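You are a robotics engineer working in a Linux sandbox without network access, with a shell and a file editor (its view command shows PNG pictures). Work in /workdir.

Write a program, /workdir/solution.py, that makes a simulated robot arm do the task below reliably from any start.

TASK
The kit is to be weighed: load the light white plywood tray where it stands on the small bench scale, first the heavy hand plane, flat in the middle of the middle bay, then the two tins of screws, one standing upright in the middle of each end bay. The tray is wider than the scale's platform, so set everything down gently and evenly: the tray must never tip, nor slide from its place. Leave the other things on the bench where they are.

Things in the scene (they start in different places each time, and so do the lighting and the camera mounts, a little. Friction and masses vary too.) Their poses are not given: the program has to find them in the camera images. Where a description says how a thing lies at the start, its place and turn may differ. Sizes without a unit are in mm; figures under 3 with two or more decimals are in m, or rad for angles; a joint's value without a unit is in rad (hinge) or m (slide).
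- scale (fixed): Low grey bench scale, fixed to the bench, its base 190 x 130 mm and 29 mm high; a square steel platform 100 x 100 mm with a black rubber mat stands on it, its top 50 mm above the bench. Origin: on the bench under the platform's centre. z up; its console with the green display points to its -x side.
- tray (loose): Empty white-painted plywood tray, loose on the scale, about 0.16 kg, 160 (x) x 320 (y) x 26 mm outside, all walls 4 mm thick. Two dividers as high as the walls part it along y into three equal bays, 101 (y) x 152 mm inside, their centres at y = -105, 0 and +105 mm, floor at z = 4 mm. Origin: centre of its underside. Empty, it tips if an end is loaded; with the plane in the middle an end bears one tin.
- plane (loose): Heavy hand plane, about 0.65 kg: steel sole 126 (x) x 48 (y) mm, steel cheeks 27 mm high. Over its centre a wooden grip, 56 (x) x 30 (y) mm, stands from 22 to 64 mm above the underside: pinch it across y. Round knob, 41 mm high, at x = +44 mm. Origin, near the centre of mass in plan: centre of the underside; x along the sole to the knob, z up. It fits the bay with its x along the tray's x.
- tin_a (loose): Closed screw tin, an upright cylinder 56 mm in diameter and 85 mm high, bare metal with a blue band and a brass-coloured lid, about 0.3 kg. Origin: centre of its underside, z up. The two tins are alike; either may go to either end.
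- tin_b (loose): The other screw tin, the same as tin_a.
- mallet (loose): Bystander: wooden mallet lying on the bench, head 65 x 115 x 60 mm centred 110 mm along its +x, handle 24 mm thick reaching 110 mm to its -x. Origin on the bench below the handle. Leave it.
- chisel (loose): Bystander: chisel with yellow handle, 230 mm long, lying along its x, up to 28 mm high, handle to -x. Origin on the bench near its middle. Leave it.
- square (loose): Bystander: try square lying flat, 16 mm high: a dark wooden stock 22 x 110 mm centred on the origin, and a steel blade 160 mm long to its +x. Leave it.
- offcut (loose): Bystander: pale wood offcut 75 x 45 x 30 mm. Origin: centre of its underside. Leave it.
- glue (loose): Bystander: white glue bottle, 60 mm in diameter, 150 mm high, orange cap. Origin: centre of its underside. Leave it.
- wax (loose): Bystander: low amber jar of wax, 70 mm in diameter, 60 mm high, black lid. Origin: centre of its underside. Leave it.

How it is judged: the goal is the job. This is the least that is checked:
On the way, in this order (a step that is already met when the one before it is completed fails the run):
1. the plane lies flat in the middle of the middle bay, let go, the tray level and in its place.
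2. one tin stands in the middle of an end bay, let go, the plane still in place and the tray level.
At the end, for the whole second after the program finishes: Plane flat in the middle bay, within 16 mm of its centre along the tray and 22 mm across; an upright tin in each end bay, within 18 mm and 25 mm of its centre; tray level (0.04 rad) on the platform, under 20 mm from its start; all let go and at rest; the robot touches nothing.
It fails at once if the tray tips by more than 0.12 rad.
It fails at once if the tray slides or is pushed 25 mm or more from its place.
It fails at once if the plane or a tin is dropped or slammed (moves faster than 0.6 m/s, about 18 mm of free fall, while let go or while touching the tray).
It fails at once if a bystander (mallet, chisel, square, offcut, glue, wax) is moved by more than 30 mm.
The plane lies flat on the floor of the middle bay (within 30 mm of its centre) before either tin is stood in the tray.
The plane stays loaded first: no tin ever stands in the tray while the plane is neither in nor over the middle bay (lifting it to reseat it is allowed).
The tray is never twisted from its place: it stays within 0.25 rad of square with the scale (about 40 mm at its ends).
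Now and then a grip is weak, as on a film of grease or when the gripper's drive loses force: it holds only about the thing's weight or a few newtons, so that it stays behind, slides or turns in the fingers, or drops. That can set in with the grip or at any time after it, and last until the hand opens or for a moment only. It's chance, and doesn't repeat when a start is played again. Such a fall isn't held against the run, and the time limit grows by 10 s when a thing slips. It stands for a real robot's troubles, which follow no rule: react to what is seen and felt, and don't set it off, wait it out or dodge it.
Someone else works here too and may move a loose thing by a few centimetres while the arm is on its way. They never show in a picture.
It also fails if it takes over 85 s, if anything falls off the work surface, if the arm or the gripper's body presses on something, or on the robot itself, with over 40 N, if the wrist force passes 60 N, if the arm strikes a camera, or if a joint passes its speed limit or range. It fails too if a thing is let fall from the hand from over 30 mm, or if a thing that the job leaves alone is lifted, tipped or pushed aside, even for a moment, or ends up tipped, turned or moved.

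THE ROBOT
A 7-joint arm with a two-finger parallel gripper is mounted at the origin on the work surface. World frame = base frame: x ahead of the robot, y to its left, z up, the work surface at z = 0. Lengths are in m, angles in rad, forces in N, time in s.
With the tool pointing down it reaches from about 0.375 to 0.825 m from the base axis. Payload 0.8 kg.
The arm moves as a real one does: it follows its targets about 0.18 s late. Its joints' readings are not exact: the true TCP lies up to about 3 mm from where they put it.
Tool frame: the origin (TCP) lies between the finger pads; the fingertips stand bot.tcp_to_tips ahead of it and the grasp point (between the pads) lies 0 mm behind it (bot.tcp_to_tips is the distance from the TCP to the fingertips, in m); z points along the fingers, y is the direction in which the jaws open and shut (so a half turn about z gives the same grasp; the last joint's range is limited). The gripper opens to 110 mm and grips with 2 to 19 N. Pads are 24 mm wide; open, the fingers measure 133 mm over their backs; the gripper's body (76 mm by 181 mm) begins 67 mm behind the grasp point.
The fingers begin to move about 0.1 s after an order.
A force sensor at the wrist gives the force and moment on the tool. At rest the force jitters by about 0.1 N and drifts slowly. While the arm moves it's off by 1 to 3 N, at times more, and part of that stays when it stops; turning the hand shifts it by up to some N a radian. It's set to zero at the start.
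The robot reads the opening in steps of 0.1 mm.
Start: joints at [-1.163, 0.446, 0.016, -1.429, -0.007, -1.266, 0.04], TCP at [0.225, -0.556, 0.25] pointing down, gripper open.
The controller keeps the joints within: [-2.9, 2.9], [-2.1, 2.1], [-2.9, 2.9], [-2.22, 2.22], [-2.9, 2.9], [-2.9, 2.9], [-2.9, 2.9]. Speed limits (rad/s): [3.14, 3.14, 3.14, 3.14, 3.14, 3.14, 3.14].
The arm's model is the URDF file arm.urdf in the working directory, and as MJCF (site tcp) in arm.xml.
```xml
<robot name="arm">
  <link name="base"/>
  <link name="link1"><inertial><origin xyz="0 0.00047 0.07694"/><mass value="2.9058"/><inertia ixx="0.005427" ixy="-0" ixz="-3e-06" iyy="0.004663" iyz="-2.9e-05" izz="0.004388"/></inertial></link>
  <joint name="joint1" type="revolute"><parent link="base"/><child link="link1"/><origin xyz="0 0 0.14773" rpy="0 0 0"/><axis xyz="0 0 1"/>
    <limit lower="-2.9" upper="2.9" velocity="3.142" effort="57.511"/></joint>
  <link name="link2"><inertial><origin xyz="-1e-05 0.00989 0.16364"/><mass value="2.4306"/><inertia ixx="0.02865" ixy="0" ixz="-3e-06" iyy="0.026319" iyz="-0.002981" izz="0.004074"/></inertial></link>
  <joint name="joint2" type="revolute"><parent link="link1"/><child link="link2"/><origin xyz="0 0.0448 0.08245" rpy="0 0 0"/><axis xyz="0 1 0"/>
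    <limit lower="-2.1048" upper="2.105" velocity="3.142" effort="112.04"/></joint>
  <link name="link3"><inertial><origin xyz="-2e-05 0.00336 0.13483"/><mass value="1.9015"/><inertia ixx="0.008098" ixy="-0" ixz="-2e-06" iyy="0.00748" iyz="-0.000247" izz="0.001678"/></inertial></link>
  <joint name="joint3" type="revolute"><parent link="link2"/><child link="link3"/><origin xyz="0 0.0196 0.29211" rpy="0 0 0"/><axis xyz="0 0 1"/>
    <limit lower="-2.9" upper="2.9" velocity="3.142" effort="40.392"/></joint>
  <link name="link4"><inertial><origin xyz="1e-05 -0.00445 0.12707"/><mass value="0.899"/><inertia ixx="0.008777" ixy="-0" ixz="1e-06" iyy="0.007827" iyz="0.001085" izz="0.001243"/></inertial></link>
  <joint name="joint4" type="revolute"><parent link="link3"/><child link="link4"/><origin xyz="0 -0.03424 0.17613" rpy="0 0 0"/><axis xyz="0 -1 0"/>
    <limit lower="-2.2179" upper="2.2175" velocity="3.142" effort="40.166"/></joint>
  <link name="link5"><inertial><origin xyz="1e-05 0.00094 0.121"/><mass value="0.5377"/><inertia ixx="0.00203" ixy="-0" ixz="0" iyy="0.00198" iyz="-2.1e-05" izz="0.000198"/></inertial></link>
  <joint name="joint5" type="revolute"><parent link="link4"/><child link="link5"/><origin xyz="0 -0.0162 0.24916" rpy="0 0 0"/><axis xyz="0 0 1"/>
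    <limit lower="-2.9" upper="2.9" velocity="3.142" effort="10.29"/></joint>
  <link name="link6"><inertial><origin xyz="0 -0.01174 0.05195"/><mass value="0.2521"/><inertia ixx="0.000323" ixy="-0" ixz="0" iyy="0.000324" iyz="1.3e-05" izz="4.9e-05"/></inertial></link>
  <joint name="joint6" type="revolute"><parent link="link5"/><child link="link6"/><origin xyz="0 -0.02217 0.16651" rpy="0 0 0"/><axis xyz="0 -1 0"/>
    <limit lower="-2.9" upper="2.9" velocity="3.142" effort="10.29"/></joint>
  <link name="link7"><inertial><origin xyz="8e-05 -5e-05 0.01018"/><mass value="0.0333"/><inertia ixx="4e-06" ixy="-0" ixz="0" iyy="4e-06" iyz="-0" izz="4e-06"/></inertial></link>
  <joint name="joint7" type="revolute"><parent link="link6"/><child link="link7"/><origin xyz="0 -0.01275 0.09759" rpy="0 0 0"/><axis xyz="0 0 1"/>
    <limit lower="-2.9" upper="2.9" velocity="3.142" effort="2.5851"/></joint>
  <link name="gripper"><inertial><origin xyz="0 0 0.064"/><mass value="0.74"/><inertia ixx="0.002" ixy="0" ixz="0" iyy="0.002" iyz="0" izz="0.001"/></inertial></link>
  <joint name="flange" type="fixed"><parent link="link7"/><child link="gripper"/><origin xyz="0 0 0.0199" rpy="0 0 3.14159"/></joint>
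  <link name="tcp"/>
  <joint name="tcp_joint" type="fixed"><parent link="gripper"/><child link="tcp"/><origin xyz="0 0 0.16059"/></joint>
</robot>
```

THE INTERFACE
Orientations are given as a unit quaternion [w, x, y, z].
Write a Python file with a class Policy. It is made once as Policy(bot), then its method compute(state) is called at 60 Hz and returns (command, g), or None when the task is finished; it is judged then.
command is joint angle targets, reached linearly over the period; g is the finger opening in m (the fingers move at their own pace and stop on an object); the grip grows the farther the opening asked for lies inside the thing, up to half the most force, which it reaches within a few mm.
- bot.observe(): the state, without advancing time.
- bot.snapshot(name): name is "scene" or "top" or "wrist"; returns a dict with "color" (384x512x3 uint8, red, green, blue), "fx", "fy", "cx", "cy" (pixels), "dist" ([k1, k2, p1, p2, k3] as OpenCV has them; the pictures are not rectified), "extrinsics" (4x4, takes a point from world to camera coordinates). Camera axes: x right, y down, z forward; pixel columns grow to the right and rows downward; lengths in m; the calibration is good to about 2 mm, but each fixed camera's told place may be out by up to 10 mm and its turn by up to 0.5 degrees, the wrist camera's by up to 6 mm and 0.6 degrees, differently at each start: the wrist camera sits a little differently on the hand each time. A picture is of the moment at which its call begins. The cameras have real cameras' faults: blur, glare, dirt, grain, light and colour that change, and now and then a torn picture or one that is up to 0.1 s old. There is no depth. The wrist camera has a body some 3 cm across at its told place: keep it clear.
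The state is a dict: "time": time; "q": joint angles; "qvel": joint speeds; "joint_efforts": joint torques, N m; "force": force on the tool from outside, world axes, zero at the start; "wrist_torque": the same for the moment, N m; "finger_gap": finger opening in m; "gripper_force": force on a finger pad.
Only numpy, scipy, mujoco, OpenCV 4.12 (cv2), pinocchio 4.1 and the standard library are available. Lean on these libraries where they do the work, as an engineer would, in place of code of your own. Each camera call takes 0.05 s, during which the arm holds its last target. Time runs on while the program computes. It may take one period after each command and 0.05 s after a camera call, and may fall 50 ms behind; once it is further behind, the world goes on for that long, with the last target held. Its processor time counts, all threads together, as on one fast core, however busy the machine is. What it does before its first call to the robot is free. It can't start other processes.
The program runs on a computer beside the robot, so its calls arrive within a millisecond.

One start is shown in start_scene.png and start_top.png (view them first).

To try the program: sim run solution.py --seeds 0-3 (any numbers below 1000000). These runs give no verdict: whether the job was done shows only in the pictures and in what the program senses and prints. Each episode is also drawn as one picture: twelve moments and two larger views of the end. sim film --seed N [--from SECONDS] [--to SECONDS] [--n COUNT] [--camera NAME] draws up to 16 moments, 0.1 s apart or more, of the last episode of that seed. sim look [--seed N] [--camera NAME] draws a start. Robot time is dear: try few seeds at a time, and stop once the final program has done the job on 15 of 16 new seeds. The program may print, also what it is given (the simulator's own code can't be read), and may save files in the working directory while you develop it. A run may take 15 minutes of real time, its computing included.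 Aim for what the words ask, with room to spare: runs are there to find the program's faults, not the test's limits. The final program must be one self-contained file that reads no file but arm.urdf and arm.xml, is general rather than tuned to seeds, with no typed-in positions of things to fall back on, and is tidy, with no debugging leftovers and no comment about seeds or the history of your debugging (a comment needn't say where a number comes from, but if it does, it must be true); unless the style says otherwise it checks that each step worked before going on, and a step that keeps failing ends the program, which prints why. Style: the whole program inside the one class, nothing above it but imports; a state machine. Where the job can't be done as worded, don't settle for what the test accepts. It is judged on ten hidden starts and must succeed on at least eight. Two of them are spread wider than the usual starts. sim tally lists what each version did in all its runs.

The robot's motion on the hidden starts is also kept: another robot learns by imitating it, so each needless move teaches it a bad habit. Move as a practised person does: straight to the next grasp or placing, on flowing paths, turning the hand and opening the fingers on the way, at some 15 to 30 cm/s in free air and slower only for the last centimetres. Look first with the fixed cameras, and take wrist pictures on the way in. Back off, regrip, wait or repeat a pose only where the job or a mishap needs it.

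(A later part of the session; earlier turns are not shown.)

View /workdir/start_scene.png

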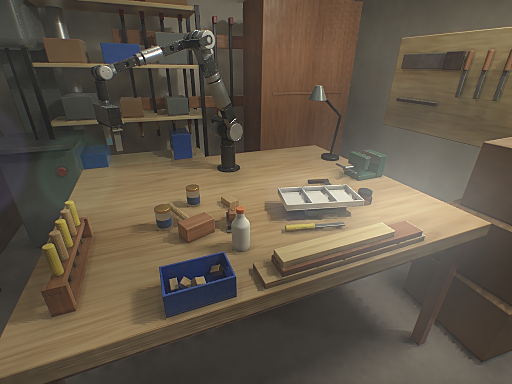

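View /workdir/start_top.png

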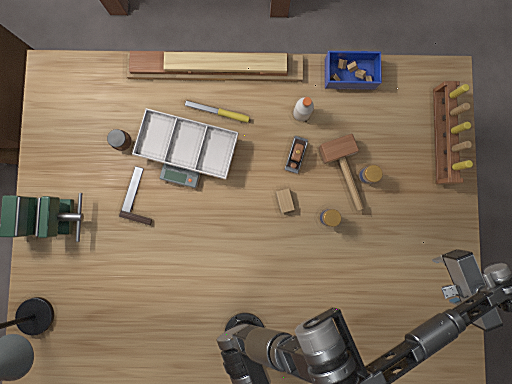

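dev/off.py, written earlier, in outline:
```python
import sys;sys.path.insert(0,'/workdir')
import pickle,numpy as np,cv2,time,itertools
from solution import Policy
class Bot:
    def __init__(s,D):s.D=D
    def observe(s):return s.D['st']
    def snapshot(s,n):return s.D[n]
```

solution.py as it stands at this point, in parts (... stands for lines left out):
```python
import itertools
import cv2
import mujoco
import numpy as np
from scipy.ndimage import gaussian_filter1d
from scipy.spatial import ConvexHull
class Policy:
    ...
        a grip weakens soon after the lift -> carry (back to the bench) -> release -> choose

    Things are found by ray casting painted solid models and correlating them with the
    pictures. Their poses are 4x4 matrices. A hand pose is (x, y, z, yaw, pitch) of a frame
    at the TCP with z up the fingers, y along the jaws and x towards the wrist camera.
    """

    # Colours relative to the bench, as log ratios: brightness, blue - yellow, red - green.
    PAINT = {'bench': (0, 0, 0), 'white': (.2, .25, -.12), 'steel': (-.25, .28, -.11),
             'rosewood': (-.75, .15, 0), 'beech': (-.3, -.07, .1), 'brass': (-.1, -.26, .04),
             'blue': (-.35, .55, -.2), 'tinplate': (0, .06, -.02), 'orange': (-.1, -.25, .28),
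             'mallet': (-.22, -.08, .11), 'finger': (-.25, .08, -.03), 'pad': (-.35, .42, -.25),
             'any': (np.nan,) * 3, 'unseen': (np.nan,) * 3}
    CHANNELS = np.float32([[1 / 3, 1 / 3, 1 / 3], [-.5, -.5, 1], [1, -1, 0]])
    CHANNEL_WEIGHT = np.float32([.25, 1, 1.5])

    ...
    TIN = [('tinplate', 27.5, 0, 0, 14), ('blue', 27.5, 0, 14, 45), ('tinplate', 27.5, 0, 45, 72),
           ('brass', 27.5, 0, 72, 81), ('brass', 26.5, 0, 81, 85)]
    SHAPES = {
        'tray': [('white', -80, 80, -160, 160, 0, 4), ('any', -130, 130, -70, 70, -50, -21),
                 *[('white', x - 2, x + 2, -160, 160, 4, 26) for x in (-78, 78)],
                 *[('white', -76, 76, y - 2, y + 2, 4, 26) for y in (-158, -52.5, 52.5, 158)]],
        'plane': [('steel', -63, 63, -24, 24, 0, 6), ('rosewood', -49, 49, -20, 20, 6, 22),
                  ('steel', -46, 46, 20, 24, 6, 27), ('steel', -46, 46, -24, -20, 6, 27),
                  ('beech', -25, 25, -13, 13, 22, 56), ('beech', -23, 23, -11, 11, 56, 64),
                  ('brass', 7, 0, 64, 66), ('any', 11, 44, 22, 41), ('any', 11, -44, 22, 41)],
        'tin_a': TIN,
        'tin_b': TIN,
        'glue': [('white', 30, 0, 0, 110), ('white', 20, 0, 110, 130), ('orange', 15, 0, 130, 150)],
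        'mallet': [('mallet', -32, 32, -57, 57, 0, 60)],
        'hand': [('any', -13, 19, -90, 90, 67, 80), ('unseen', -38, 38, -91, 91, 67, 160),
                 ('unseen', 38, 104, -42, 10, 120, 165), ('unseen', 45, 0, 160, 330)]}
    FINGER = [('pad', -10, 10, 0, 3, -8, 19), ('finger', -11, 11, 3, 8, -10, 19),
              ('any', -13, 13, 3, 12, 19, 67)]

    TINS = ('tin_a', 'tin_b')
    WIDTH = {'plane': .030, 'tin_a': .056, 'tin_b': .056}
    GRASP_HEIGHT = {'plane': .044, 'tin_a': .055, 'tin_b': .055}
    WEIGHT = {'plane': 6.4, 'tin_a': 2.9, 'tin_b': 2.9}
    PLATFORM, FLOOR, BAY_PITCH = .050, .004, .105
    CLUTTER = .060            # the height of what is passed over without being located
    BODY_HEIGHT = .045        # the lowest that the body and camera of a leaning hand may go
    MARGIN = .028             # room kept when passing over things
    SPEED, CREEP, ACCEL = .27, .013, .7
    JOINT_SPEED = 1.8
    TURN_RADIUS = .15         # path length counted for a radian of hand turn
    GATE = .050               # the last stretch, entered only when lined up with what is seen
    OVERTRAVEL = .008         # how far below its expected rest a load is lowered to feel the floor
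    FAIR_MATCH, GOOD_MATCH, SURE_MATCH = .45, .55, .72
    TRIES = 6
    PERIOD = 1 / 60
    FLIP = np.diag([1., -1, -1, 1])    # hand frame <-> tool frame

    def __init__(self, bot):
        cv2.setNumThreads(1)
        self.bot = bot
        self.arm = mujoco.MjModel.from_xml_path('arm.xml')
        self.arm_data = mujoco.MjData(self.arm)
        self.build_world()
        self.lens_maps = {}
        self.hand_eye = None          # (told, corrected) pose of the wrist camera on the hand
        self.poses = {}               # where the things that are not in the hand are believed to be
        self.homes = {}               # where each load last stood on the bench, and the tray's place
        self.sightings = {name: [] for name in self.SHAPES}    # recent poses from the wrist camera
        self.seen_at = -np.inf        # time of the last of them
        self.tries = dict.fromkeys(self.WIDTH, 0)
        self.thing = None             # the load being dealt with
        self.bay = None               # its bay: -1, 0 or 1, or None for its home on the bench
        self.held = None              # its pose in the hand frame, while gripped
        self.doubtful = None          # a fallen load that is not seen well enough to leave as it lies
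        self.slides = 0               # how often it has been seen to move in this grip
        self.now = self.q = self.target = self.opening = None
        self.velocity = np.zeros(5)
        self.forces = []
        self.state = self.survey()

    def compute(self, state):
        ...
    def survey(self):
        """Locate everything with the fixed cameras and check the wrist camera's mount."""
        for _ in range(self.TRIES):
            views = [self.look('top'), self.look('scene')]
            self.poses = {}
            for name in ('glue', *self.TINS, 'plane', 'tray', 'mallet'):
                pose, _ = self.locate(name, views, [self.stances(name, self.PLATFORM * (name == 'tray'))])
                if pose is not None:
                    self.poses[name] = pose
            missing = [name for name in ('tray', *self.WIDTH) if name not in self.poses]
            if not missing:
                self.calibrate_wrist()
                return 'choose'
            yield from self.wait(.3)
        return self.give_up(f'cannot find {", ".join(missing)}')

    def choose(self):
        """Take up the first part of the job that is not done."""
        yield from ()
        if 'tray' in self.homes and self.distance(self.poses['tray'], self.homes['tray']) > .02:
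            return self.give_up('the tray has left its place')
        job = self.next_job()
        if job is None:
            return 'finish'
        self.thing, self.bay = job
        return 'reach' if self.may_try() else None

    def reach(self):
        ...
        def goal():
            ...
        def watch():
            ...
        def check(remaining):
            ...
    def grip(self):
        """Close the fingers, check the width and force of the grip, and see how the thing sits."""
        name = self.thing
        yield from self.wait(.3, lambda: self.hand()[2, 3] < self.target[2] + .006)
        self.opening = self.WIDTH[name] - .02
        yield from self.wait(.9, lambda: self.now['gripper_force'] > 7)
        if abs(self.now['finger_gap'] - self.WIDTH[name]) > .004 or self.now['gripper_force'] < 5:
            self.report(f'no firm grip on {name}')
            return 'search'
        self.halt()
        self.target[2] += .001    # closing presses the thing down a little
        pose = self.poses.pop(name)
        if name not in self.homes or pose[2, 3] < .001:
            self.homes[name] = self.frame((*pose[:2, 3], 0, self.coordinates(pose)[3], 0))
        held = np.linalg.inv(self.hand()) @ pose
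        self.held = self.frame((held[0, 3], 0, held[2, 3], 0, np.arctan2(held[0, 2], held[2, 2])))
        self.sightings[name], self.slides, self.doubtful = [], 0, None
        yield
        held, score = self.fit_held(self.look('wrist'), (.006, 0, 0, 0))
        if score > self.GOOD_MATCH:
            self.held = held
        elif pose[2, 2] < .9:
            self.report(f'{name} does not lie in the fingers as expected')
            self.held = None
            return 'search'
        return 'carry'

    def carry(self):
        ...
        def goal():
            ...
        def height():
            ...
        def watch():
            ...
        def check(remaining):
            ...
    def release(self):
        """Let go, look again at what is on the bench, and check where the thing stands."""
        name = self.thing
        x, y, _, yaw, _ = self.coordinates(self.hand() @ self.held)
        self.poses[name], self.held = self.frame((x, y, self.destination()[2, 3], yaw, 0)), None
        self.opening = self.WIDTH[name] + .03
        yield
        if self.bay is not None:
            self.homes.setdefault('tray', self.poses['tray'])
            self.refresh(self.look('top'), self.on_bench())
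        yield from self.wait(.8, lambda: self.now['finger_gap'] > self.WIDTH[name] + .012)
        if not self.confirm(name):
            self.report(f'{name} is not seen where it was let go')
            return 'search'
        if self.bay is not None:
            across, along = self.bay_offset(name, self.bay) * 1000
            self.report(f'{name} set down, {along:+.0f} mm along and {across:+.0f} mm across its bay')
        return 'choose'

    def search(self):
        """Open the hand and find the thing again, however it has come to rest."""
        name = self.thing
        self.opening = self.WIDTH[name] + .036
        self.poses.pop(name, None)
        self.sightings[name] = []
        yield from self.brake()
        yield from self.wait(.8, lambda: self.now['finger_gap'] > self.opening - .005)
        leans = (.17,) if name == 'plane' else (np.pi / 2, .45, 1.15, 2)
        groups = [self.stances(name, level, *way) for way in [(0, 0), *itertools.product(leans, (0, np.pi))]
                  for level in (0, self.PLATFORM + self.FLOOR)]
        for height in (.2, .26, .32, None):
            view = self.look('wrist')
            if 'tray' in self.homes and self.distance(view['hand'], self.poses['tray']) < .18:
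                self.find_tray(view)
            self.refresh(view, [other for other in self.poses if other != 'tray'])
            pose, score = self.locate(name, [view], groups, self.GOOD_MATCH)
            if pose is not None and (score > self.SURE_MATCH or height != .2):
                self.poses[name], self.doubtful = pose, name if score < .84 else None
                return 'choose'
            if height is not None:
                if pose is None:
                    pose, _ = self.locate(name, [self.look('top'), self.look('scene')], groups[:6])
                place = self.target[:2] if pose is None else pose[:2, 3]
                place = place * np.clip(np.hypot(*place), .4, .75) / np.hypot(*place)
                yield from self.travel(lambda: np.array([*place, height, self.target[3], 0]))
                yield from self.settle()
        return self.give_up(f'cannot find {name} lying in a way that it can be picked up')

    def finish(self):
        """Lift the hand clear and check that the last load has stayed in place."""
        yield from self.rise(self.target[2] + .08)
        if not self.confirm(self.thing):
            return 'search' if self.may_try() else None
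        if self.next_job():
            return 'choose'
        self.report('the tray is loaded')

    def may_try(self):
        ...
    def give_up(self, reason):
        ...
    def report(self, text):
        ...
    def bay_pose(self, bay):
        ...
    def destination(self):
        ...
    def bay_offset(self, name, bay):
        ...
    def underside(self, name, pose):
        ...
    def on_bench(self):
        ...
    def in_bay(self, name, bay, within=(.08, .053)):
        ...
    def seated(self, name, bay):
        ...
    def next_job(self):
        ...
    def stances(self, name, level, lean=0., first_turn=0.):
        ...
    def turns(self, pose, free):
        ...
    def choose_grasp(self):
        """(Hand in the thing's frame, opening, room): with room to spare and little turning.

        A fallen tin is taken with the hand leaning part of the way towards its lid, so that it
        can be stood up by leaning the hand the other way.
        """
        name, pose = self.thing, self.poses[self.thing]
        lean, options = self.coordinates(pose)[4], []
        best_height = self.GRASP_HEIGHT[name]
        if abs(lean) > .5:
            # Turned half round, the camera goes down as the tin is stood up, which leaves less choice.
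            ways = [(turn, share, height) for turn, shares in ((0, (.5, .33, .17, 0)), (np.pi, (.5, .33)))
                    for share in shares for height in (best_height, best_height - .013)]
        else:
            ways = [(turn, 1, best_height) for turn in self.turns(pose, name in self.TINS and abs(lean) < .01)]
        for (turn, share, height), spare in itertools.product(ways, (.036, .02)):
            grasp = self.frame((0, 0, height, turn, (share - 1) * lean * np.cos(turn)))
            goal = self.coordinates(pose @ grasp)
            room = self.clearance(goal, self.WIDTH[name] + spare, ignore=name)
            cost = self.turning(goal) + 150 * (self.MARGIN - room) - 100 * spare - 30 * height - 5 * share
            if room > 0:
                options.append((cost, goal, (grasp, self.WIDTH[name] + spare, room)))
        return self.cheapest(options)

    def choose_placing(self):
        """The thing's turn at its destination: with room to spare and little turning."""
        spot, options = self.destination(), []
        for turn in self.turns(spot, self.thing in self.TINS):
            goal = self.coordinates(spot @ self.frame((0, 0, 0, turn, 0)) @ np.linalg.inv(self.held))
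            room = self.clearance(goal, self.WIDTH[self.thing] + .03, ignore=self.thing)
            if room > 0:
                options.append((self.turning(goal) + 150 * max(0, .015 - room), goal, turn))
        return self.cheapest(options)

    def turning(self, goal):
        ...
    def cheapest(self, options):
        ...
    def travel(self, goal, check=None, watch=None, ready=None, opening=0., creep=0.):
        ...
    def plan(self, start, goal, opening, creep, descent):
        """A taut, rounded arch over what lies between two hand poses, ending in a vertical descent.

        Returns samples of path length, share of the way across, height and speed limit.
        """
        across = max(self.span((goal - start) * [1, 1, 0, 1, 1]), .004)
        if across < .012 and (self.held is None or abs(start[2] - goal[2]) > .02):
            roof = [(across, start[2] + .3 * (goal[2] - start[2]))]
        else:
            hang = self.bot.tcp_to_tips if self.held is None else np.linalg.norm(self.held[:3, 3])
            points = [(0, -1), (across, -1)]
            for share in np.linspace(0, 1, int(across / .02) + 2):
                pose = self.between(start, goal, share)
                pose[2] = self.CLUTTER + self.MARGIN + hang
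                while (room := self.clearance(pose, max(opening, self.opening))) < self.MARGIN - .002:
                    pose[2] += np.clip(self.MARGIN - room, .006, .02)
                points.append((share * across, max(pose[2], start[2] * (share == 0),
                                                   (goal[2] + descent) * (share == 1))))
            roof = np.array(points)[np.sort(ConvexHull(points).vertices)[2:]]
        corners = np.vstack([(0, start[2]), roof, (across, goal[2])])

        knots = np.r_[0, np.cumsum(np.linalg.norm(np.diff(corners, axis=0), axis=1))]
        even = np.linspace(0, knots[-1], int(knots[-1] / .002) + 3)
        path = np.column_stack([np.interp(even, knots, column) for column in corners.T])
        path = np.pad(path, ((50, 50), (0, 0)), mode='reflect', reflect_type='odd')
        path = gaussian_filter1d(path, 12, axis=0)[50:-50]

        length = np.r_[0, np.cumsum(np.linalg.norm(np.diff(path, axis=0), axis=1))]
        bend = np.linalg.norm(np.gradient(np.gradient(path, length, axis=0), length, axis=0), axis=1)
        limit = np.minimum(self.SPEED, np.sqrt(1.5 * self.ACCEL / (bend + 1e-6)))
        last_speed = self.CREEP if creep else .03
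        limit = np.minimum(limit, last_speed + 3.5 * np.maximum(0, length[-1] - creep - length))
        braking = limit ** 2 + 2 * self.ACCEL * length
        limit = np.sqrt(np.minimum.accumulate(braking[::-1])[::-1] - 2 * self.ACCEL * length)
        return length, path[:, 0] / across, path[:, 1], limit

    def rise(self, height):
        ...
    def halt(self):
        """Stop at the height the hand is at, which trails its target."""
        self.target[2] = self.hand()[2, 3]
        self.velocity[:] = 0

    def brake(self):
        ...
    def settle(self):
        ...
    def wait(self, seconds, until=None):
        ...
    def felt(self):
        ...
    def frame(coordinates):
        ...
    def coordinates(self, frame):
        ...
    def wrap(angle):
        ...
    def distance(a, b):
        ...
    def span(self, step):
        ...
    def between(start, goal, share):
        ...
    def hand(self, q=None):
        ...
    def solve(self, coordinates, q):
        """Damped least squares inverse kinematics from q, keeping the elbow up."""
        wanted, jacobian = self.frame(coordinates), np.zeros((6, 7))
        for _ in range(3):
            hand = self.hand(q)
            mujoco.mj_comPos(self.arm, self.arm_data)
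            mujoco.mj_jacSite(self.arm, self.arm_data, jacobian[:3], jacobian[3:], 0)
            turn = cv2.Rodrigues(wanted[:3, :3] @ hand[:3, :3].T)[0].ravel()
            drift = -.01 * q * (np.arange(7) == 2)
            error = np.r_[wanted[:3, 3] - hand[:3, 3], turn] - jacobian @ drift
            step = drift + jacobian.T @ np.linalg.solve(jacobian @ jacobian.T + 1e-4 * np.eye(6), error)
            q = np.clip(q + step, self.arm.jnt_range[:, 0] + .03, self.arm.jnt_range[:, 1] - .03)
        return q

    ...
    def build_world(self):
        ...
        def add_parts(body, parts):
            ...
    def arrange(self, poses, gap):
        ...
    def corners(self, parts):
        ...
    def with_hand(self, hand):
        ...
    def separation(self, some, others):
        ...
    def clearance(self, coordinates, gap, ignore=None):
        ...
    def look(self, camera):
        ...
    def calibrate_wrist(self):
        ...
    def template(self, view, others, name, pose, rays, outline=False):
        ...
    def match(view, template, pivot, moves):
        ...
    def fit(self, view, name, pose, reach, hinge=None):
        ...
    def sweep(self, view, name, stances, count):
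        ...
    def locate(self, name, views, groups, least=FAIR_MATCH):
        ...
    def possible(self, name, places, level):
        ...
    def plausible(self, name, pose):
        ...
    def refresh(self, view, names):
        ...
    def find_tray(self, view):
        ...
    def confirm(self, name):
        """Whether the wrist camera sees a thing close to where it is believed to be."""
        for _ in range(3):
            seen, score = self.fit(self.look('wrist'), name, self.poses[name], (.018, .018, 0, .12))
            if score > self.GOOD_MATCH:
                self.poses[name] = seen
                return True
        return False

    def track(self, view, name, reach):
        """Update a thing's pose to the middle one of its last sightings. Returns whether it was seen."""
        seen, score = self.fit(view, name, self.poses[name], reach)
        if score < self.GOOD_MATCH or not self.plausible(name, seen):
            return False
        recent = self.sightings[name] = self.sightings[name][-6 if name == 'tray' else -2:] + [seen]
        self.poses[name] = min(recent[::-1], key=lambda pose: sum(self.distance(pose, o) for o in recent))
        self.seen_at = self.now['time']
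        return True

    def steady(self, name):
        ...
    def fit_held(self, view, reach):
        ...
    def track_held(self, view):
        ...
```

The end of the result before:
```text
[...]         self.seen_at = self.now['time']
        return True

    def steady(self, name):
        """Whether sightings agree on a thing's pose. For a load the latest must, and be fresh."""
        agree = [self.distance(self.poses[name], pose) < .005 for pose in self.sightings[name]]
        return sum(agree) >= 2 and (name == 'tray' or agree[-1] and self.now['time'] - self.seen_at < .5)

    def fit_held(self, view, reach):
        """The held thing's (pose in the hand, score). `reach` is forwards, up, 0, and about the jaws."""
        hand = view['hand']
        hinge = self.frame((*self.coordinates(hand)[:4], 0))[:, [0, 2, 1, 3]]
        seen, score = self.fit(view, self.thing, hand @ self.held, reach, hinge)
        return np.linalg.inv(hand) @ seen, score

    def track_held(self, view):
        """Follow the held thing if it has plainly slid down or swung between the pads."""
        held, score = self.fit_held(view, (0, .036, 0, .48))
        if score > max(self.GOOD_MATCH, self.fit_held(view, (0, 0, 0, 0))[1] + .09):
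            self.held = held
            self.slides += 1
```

```bash
cd /workdir; python - <<'E'
s=open('solution.py').read()
def rep(a,b,n=1):
    global s
    assert s.count(a)==n,(a,s.count(a))
    s=s.replace(a,b)
rep("{'plane': .044, 'tin_a': .055, 'tin_b': .055}","{'plane': .046, 'tin_a': .058, 'tin_b': .058}")
rep("itertools.product(ways, (.036, .02))","itertools.product(ways, (self.SPARE, .018))")
rep("self.opening = self.WIDTH[name] + .036","self.opening = self.WIDTH[name] + self.SPARE")
rep("self.opening = self.WIDTH[name] + .03\n","self.opening = self.WIDTH[name] + self.SPARE\n")
rep("self.WIDTH[self.thing] + .03,","self.WIDTH[self.thing] + self.SPARE,")
rep("    SPEED, CREEP, ACCEL","    SPARE = .030              # how much wider than a thing the fingers open\n    SPEED, CREEP, ACCEL")
rep('''        """Stop at the height the hand is at, which trails its target."""
        self.target[2] = self.hand()[2, 3]
''','''        """Stop where the hand is, which trails its target."""
        self.target = self.coordinates(self.hand())
''')
rep("""            self.held = None
            return 'search'
        if outcome == 'is loose""","""            self.held, self.doubtful = None, name
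            return 'search'
        if outcome == 'is loose""")
rep("""                self.poses[name], self.doubtful = pose, name if score < .84 else None
""","""                self.poses[name] = pose
                if score > self.BEYOND_DOUBT:
                    self.doubtful = None
""")
rep("FAIR_MATCH, GOOD_MATCH, SURE_MATCH = .45, .55, .72","FAIR_MATCH, GOOD_MATCH, SURE_MATCH, BEYOND_DOUBT = .45, .55, .72, .84")
rep("""        yield from self.rise(self.target[2] + .08)
        if not self.confirm""","""        yield from self.rise(max(self.target[2], self.PLATFORM + .14))
        if not self.confirm""")
rep("""(.018, .018, 0, .12))
            if score > self.GOOD_MATCH:""","""(.018, .018, 0, .12))
            if score > self.FAIR_MATCH:""")
rep("""        if score < self.GOOD_MATCH or not self.plausible(name, seen):""","""        if score < (self.GOOD_MATCH if name == 'tray' else self.FAIR_MATCH) or not self.plausible(name, seen):""")
rep("self.arm.jnt_range[:, 0] + .03, self.arm.jnt_range[:, 1] - .03","self.arm.jnt_range[:, 0] + .02, self.arm.jnt_range[:, 1] - .02")
rep("""            points = [(0, -1), (across, -1)]
""","""            clutter = self.CLUTTER if 'glue' in self.poses else self.GLUE_HEIGHT
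            points = [(0, -1), (across, -1)]    # two points far below, to close the convex hull
""")
rep("pose[2] = self.CLUTTER + self.MARGIN + hang","pose[2] = clutter + self.MARGIN + hang")
rep("    BODY_HEIGHT = .045 ","    GLUE_HEIGHT = .150        # and of the bottle, should it not be found\n    BODY_HEIGHT = .045 ")
rep("        yield from ()\n","        yield from ()    # this state takes no time\n")
rep("""    # Colours relative to the bench, as log ratios: brightness, blue - yellow, red - green.
""","""    # Colours relative to the bench, as log ratios: brightness, blue - yellow, red - green.
    # 'any' parts hide what is behind them but are not matched; 'unseen' parts only take up room.
""")
open('solution.py','w').write(s)
E
cat > dev/reach.py <<'E'
from off import *
D=pickle.load(open('data/s1.pkl','rb'));p=Policy(Bot(D));p.compute(D['st']);P=dict(p.poses)
for r in(.36,.375,.385,.4,.5,.7,.8,.825,.84):
    o=''
    for az in(-1.1,-.7,-.3):
        for n in('plane','tin_a'):
            ok=0
            for yaw in np.arange(6)*np.pi/6:
                p.poses={'tray':P['tray'],n:p.frame((r*np.cos(az),r*np.sin(az),0,yaw,0))};p.thing=n;ok+=p.choose_grasp() is not None
            o+=' %d'%ok
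    print(r,o)
E
export OMP_NUM_THREADS=1; python dev/reach.py; sed -n 255,620p solution.py
```

```text
0.36  0 0 0 0 0 0
0.375  2 6 0 6 0 0
0.385  4 6 2 6 0 0
0.4  6 6 5 6 1 6
0.5  6 6 6 6 6 6
0.7  6 6 6 6 6 6
0.8  6 6 6 6 6 6
0.825  6 6 6 6 6 6
0.84  6 6 6 6 6 6
            outcome = 'was stopped above its place'
        self.report(f'{name} {outcome}')
        if outcome == 'slipped out of the fingers':
            if self.velocity[2] < 0:    # do not follow it down and jab it
                self.halt()
                self.target[2] += .025
            self.held, self.doubtful = None, name
            return 'search'
        if outcome == 'is loose in the fingers, setting it back':
            self.bay = None
        elif outcome != 'has shifted in the fingers':
            if not self.may_try():
                return None
            yield from self.rise(self.target[2] + .06)
            self.find_tray(self.look('wrist'))
        return 'carry'

    def release(self):
        """Let go, look again at what is on the bench, and check where the thing stands."""
        name = self.thing
        x, y, _, yaw, _ = self.coordinates(self.hand() @ self.held)
        self.poses[name], self.held = self.frame((x, y, self.destination()[2, 3], yaw, 0)), None
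        self.opening = self.WIDTH[name] + self.SPARE
        yield
        if self.bay is not None:
            self.homes.setdefault('tray', self.poses['tray'])
            self.refresh(self.look('top'), self.on_bench())
        yield from self.wait(.8, lambda: self.now['finger_gap'] > self.WIDTH[name] + .012)
        if not self.confirm(name):
            self.report(f'{name} is not seen where it was let go')
            return 'search'
        if self.bay is not None:
            across, along = self.bay_offset(name, self.bay) * 1000
            self.report(f'{name} set down, {along:+.0f} mm along and {across:+.0f} mm across its bay')
        return 'choose'

    def search(self):
        """Open the hand and find the thing again, however it has come to rest."""
        name = self.thing
        self.opening = self.WIDTH[name] + self.SPARE
        self.poses.pop(name, None)
        self.sightings[name] = []
        yield from self.brake()
        yield from self.wait(.8, lambda: self.now['finger_gap'] > self.opening - .005)
        leans = (.17,) if name == 'plane' else (np.pi / 2, .45, 1.15, 2)
        groups = [self.stances(name, level, *way) for way in [(0, 0), *itertools.product(leans, (0, np.pi))]
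                  for level in (0, self.PLATFORM + self.FLOOR)]
        for height in (.2, .26, .32, None):
            view = self.look('wrist')
            if 'tray' in self.homes and self.distance(view['hand'], self.poses['tray']) < .18:
                self.find_tray(view)
            self.refresh(view, [other for other in self.poses if other != 'tray'])
            pose, score = self.locate(name, [view], groups, self.GOOD_MATCH)
            if pose is not None and (score > self.SURE_MATCH or height != .2):
                self.poses[name] = pose
                if score > self.BEYOND_DOUBT:
                    self.doubtful = None
                return 'choose'
            if height is not None:
                if pose is None:
                    pose, _ = self.locate(name, [self.look('top'), self.look('scene')], groups[:6])
                place = self.target[:2] if pose is None else pose[:2, 3]
                place = place * np.clip(np.hypot(*place), .4, .75) / np.hypot(*place)
                yield from self.travel(lambda: np.array([*place, height, self.target[3], 0]))
                yield from self.settle()
        return self.give_up(f'cannot find {name} lying in a way that it can be picked up')

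    def finish(self):
        """Lift the hand clear and check that the last load has stayed in place."""
        yield from self.rise(max(self.target[2], self.PLATFORM + .14))
        if not self.confirm(self.thing):
            return 'search' if self.may_try() else None
        if self.next_job():
            return 'choose'
        self.report('the tray is loaded')

    def may_try(self):
        self.tries[self.thing] += 1
        if self.tries[self.thing] > self.TRIES:
            self.give_up(f'{self.thing} is not loaded after {self.TRIES} tries')
        return self.tries[self.thing] <= self.TRIES

    def give_up(self, reason):
        self.report(f'stopped: {reason}')

    def report(self, text):
        print(f'{self.now["time"]:5.1f} s  {text}')

    # ------------------------------------------------------------------ the job

    def bay_pose(self, bay):
        return self.poses['tray'] @ self.frame((0, bay * self.BAY_PITCH, self.FLOOR, 0, 0))

    def destination(self):
        return self.homes[self.thing] if self.bay is None else self.bay_pose(self.bay)

    def bay_offset(self, name, bay):
        """A thing's offset from the middle of a bay: across and along the tray."""
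        return (np.linalg.inv(self.bay_pose(bay)) @ self.poses[name])[:2, 3]

    def underside(self, name, pose):
        """The height of a thing's lowest point."""
        half_length, height = (.028, .085) if name in self.TINS else (.063, 0)
        return pose[2, 3] - half_length * np.hypot(*pose[2, :2]) + min(0, height * pose[2, 2])

    def on_bench(self):
        return [name for name, pose in self.poses.items() if self.underside(name, pose) < .04]

    def in_bay(self, name, bay, within=(.08, .053)):
        return name not in self.on_bench() and all(abs(self.bay_offset(name, bay)) < within)

    def seated(self, name, bay):
        return name != self.doubtful and self.in_bay(name, bay, (.014, .010)) and self.poses[name][2, 2] > .995

    def next_job(self):
        """The next (thing, bay), or None. The far end is filled first: no tin passes over a tin."""
        # With one end loaded, the tray would tip if the plane were lifted to reseat it.
        ends_loaded = sum(self.in_bay(tin, bay) for tin in self.TINS for bay in (-1, 1))
        if not self.seated('plane', 0) and not (ends_loaded == 1 and self.in_bay('plane', 0)):
            return 'plane', 0
        loose = [tin for tin in self.TINS if not (self.seated(tin, 1) or self.seated(tin, -1))]
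        if not loose:
            return None
        tin = min(loose, key=lambda name: (name in self.on_bench(), name != self.thing,
                                           self.distance(self.poses[name], self.poses['tray'])))
        free = [bay for bay in (-1, 1) if not any(self.in_bay(o, bay) for o in self.TINS if o != tin)]
        return tin, max(free, key=lambda bay: (
            self.in_bay(tin, bay), self.distance(self.bay_pose(bay), self.poses[tin])))

    def stances(self, name, level, lean=0., first_turn=0.):
        """A thing's poses over half a turn, centred on the origin, leaning, and resting on a level."""
        pose = self.frame((-.0425 * np.sin(lean) * (name in self.TINS), 0, 0, 0, lean))
        pose[2, 3] = level - self.underside(name, pose)
        count = 1 if name in (*self.TINS, 'glue') and not lean else 8
        return [self.frame((0, 0, 0, first_turn + i * np.pi / 8, 0)) @ pose for i in range(count)]

    def turns(self, pose, free):
        """Turns about a pose's z to try: any, starting from the hand's, or else the two square ones."""
        if free:
            return self.target[3] - self.coordinates(pose)[3] + np.arange(36) * np.pi / 18
        return 0, np.pi

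    def choose_grasp(self):
        """(Hand in the thing's frame, opening, room): with room to spare and little turning.

        A fallen tin is taken with the hand leaning part of the way towards its lid, so that it
        can be stood up by leaning the hand the other way.
        """
        name, pose = self.thing, self.poses[self.thing]
        lean, options = self.coordinates(pose)[4], []
        best_height = self.GRASP_HEIGHT[name]
        if abs(lean) > .5:
            # Turned half round, the camera goes down as the tin is stood up, which leaves less choice.
            ways = [(turn, share, height) for turn, shares in ((0, (.5, .33, .17, 0)), (np.pi, (.5, .33)))
                    for share in shares for height in (best_height, best_height - .013)]
        else:
            ways = [(turn, 1, best_height) for turn in self.turns(pose, name in self.TINS and abs(lean) < .01)]
        for (turn, share, height), spare in itertools.product(ways, (self.SPARE, .018)):
            grasp = self.frame((0, 0, height, turn, (share - 1) * lean * np.cos(turn)))
            goal = self.coordinates(pose @ grasp)
            room = self.clearance(goal, self.WIDTH[name] + spare, ignore=name)
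            cost = self.turning(goal) + 150 * (self.MARGIN - room) - 100 * spare - 30 * height - 5 * share
            if room > 0:
                options.append((cost, goal, (grasp, self.WIDTH[name] + spare, room)))
        return self.cheapest(options)

    def choose_placing(self):
        """The thing's turn at its destination: with room to spare and little turning."""
        spot, options = self.destination(), []
        for turn in self.turns(spot, self.thing in self.TINS):
            goal = self.coordinates(spot @ self.frame((0, 0, 0, turn, 0)) @ np.linalg.inv(self.held))
            room = self.clearance(goal, self.WIDTH[self.thing] + self.SPARE, ignore=self.thing)
            if room > 0:
                options.append((self.turning(goal) + 150 * max(0, .015 - room), goal, turn))
        return self.cheapest(options)

    def turning(self, goal):
        """The cost of a hand turn, and of leaving the wrist wound up for work at the tray."""
        x, y = self.poses['tray'][:2, 3]
        to_come = .9 if self.thing == 'plane' and self.held is None else .4
        return abs(goal[3] - self.target[3]) + to_come * abs(self.wrap(goal[3] - np.arctan2(y, x)))

    def cheapest(self, options):
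        """Of (cost, hand pose, choice), the cheapest choice that the arm can reach smoothly."""
        for _, goal, choice in sorted(options, key=lambda option: option[0]):
            start, above = self.target + (0, 0, .05, 0, 0), goal + (0, 0, .08, 0, 0)
            q = self.q
            for pose in [self.between(start, above, share) for share in np.linspace(0, 1, 12)] + [goal]:
                q, last = self.solve(pose, q), q
                if np.abs(self.hand(q) - self.frame(pose)).max() > .003 or np.abs(q - last).max() > .7:
                    break
            else:
                if np.abs(q).max() < 2.7:
                    return choice
        return None

    # ------------------------------------------------------------------ motion

    def travel(self, goal, check=None, watch=None, ready=None, opening=0., creep=0.):
        """Follow an arch to goal(), which may shift as watch() takes pictures on the way.

        The last GATE of it waits for ready(), and the last `creep` is taken slowly. Returns
        'arrived', 'cannot be lined up', or the first answer of watch() or check(path left).
        """
        start, aim = self.target.copy(), goal()
        length, share, height, limit = self.plan(start, aim, opening, creep, (self.GATE + .02) * bool(ready))
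        heading = np.r_[(aim - start)[:2] * share[1], height[1] - height[0]] / length[1]
        planned_z, done, speed = aim[2], 0., max(0, heading @ self.velocity[:3])
        self.forces = self.forces[-1:]
        self.now = self.bot.observe()
        clock = moved_at = self.now['time'] - self.PERIOD
        next_picture, joint_rate = clock + .1, 0
        while True:
            remaining = length[-1] - done
            if check and (outcome := check(remaining)):
                return outcome
            if clock - moved_at > (1.2 if remaining > 0 else .3 if creep else -1):
                self.velocity[:] = 0
                return 'cannot be lined up' if remaining > 0 else 'arrived'

            # The target is held during a picture, so it is sent half that time ahead first.
            picture = bool(watch) and self.now['time'] >= next_picture and remaining > creep + .012
            dt = np.clip(self.now['time'] + .025 * picture - clock, .001, .07)
            clock = self.now['time'] + .025 * picture

            error = goal() - aim
            error[3] = self.wrap(error[3])
            aim = aim + error * min(dt / .12, .15 * dt / (self.span(error) + 1e-9))
            allowed = np.interp(done, length, limit)
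            if joint_rate > self.JOINT_SPEED:
                allowed = min(allowed, speed * self.JOINT_SPEED / joint_rate)
            if ready and remaining > self.GATE - .012 and not (ready() and self.span(error) < .005):
                allowed = min(allowed, np.sqrt(2 * self.ACCEL * max(0, remaining - self.GATE)))
            speed = min(speed + self.ACCEL * dt, max(allowed, speed - 4 * self.ACCEL * dt))
            done += speed * dt
            if speed > 0 and remaining > 0:
                moved_at = clock

            part = np.interp(done, length, share)
            target = self.between(start, aim, part)
            target[2] = np.interp(done, length, height) + part * (aim[2] - planned_z)
            self.velocity, self.target, q = (target - self.target) / dt, target, self.q
            yield
            joint_rate = np.abs(self.q - q).max() / dt
            if picture:
                next_picture = self.now['time'] + .2
                if outcome := watch():
                    return outcome

    def plan(self, start, goal, opening, creep, descent):
        """A taut, rounded arch over what lies between two hand poses, ending in a vertical descent.

        Returns samples of path length, share of the way across, height and speed limit.
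        """
        across = max(self.span((goal - start) * [1, 1, 0, 1, 1]), .004)
        if across < .012 and (self.held is None or abs(start[2] - goal[2]) > .02):
            roof = [(across, start[2] + .3 * (goal[2] - start[2]))]
        else:
            hang = self.bot.tcp_to_tips if self.held is None else np.linalg.norm(self.held[:3, 3])
            clutter = self.CLUTTER if 'glue' in self.poses else self.GLUE_HEIGHT
            points = [(0, -1), (across, -1)]    # two points far below, to close the convex hull
            for share in np.linspace(0, 1, int(across / .02) + 2):
                pose = self.between(start, goal, share)
                pose[2] = clutter + self.MARGIN + hang
                while (room := self.clearance(pose, max(opening, self.opening))) < self.MARGIN - .002:
                    pose[2] += np.clip(self.MARGIN - room, .006, .02)
                points.append((share * across, max(pose[2], start[2] * (share == 0),
                                                   (goal[2] + descent) * (share == 1))))
            roof = np.array(points)[np.sort(ConvexHull(points).vertices)[2:]]
        corners = np.vstack([(0, start[2]), roof, (across, goal[2])])

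        knots = np.r_[0, np.cumsum(np.linalg.norm(np.diff(corners, axis=0), axis=1))]
        even = np.linspace(0, knots[-1], int(knots[-1] / .002) + 3)
        path = np.column_stack([np.interp(even, knots, column) for column in corners.T])
        path = np.pad(path, ((50, 50), (0, 0)), mode='reflect', reflect_type='odd')
        path = gaussian_filter1d(path, 12, axis=0)[50:-50]

        length = np.r_[0, np.cumsum(np.linalg.norm(np.diff(path, axis=0), axis=1))]
        bend = np.linalg.norm(np.gradient(np.gradient(path, length, axis=0), length, axis=0), axis=1)
        limit = np.minimum(self.SPEED, np.sqrt(1.5 * self.ACCEL / (bend + 1e-6)))
        last_speed = self.CREEP if creep else .03
        limit = np.minimum(limit, last_speed + 3.5 * np.maximum(0, length[-1] - creep - length))
        braking = limit ** 2 + 2 * self.ACCEL * length
        limit = np.sqrt(np.minimum.accumulate(braking[::-1])[::-1] - 2 * self.ACCEL * length)
        return length, path[:, 0] / across, path[:, 1], limit

    def rise(self, height):
        """Go straight up and come to rest."""
        goal = np.r_[self.target[:2], height, self.target[3:]]
        yield from self.travel(lambda: goal)
        yield from self.settle()

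    def halt(self):
        """Stop where the hand is, which trails its target."""
        self.target = self.coordinates(self.hand())
        self.velocity[:] = 0

    def brake(self):
        while self.span(self.velocity) > .01:
            self.velocity *= .75
            self.target = self.target + self.velocity * self.PERIOD
            yield
        self.velocity[:] = 0

    def settle(self):
        yield from self.wait(.5, lambda: np.abs(self.now['qvel']).max() < .03)

    def wait(self, seconds, until=None):
        end = self.now['time'] + seconds
        while self.now['time'] < end and not (until and until()):
            yield

    def felt(self):
        """The change of wrist force within the last half second, which leaves out the sensor's drift."""
        return np.mean(self.forces[-2:], axis=0) - np.median(self.forces[:-8] or self.forces, axis=0)

    # ------------------------------------------------------------------ kinematics

    @staticmethod
    def frame(coordinates):
        x, y, z, yaw, pitch = coordinates
        c, s, cp, sp = np.cos(yaw), np.sin(yaw), np.cos(pitch), np.sin(pitch)
        return np.array([[c * cp, -s, c * sp, x], [s * cp, c, s * sp, y], [-sp, 0, cp, z], [0, 0, 0, 1]])

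    def coordinates(self, frame):
        """The inverse of frame(), with the yaw nearest the hand's."""
        near = 0 if self.target is None else self.target[3]
        yaw = near + self.wrap(np.arctan2(-frame[0, 1], frame[1, 1]) - near)
        return np.array([*frame[:3, 3], yaw, np.arctan2(-frame[2, 0], frame[2, 2])])

    @staticmethod
    def wrap(angle):
        return (angle + np.pi) % (2 * np.pi) - np.pi

    @staticmethod
    def distance(a, b):
        return np.linalg.norm(a[:2, 3] - b[:2, 3])

    def span(self, step):
        """The length of a step in hand coordinates."""
        return np.linalg.norm(np.r_[step[:3], self.TURN_RADIUS * step[3:]])

    @staticmethod
    def between(start, goal, share):
        """A pose on the straight line, bowed outwards where that passes too near the base."""
        pose = start + share * (goal - start)
        nearest = min(.4, np.hypot(*start[:2]), np.hypot(*goal[:2]))
        pose[:2] *= max(1, nearest / np.hypot(*pose[:2]))
        return pose

    def hand(self, q=None):
        """The hand frame at joint angles q, by default the measured ones."""
        self.arm_data.qpos[:] = self.now['q'] if q is None else q
        mujoco.mj_kinematics(self.arm, self.arm_data)
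        tool = np.eye(4)
        tool[:3, :3], tool[:3, 3] = self.arm_data.site_xmat[0].reshape(3, 3), self.arm_data.site_xpos[0]
        return tool @ self.FLIP

    def solve(self, coordinates, q):
        """Damped least squares inverse kinematics from q, keeping the elbow up."""
        wanted, jacobian = self.frame(coordinates), np.zeros((6, 7))
        for _ in range(3):
            hand = self.hand(q)
            mujoco.mj_comPos(self.arm, self.arm_data)
            mujoco.mj_jacSite(self.arm, self.arm_data, jacobian[:3], jacobian[3:], 0)
            turn = cv2.Rodrigues(wanted[:3, :3] @ hand[:3, :3].T)[0].ravel()
```

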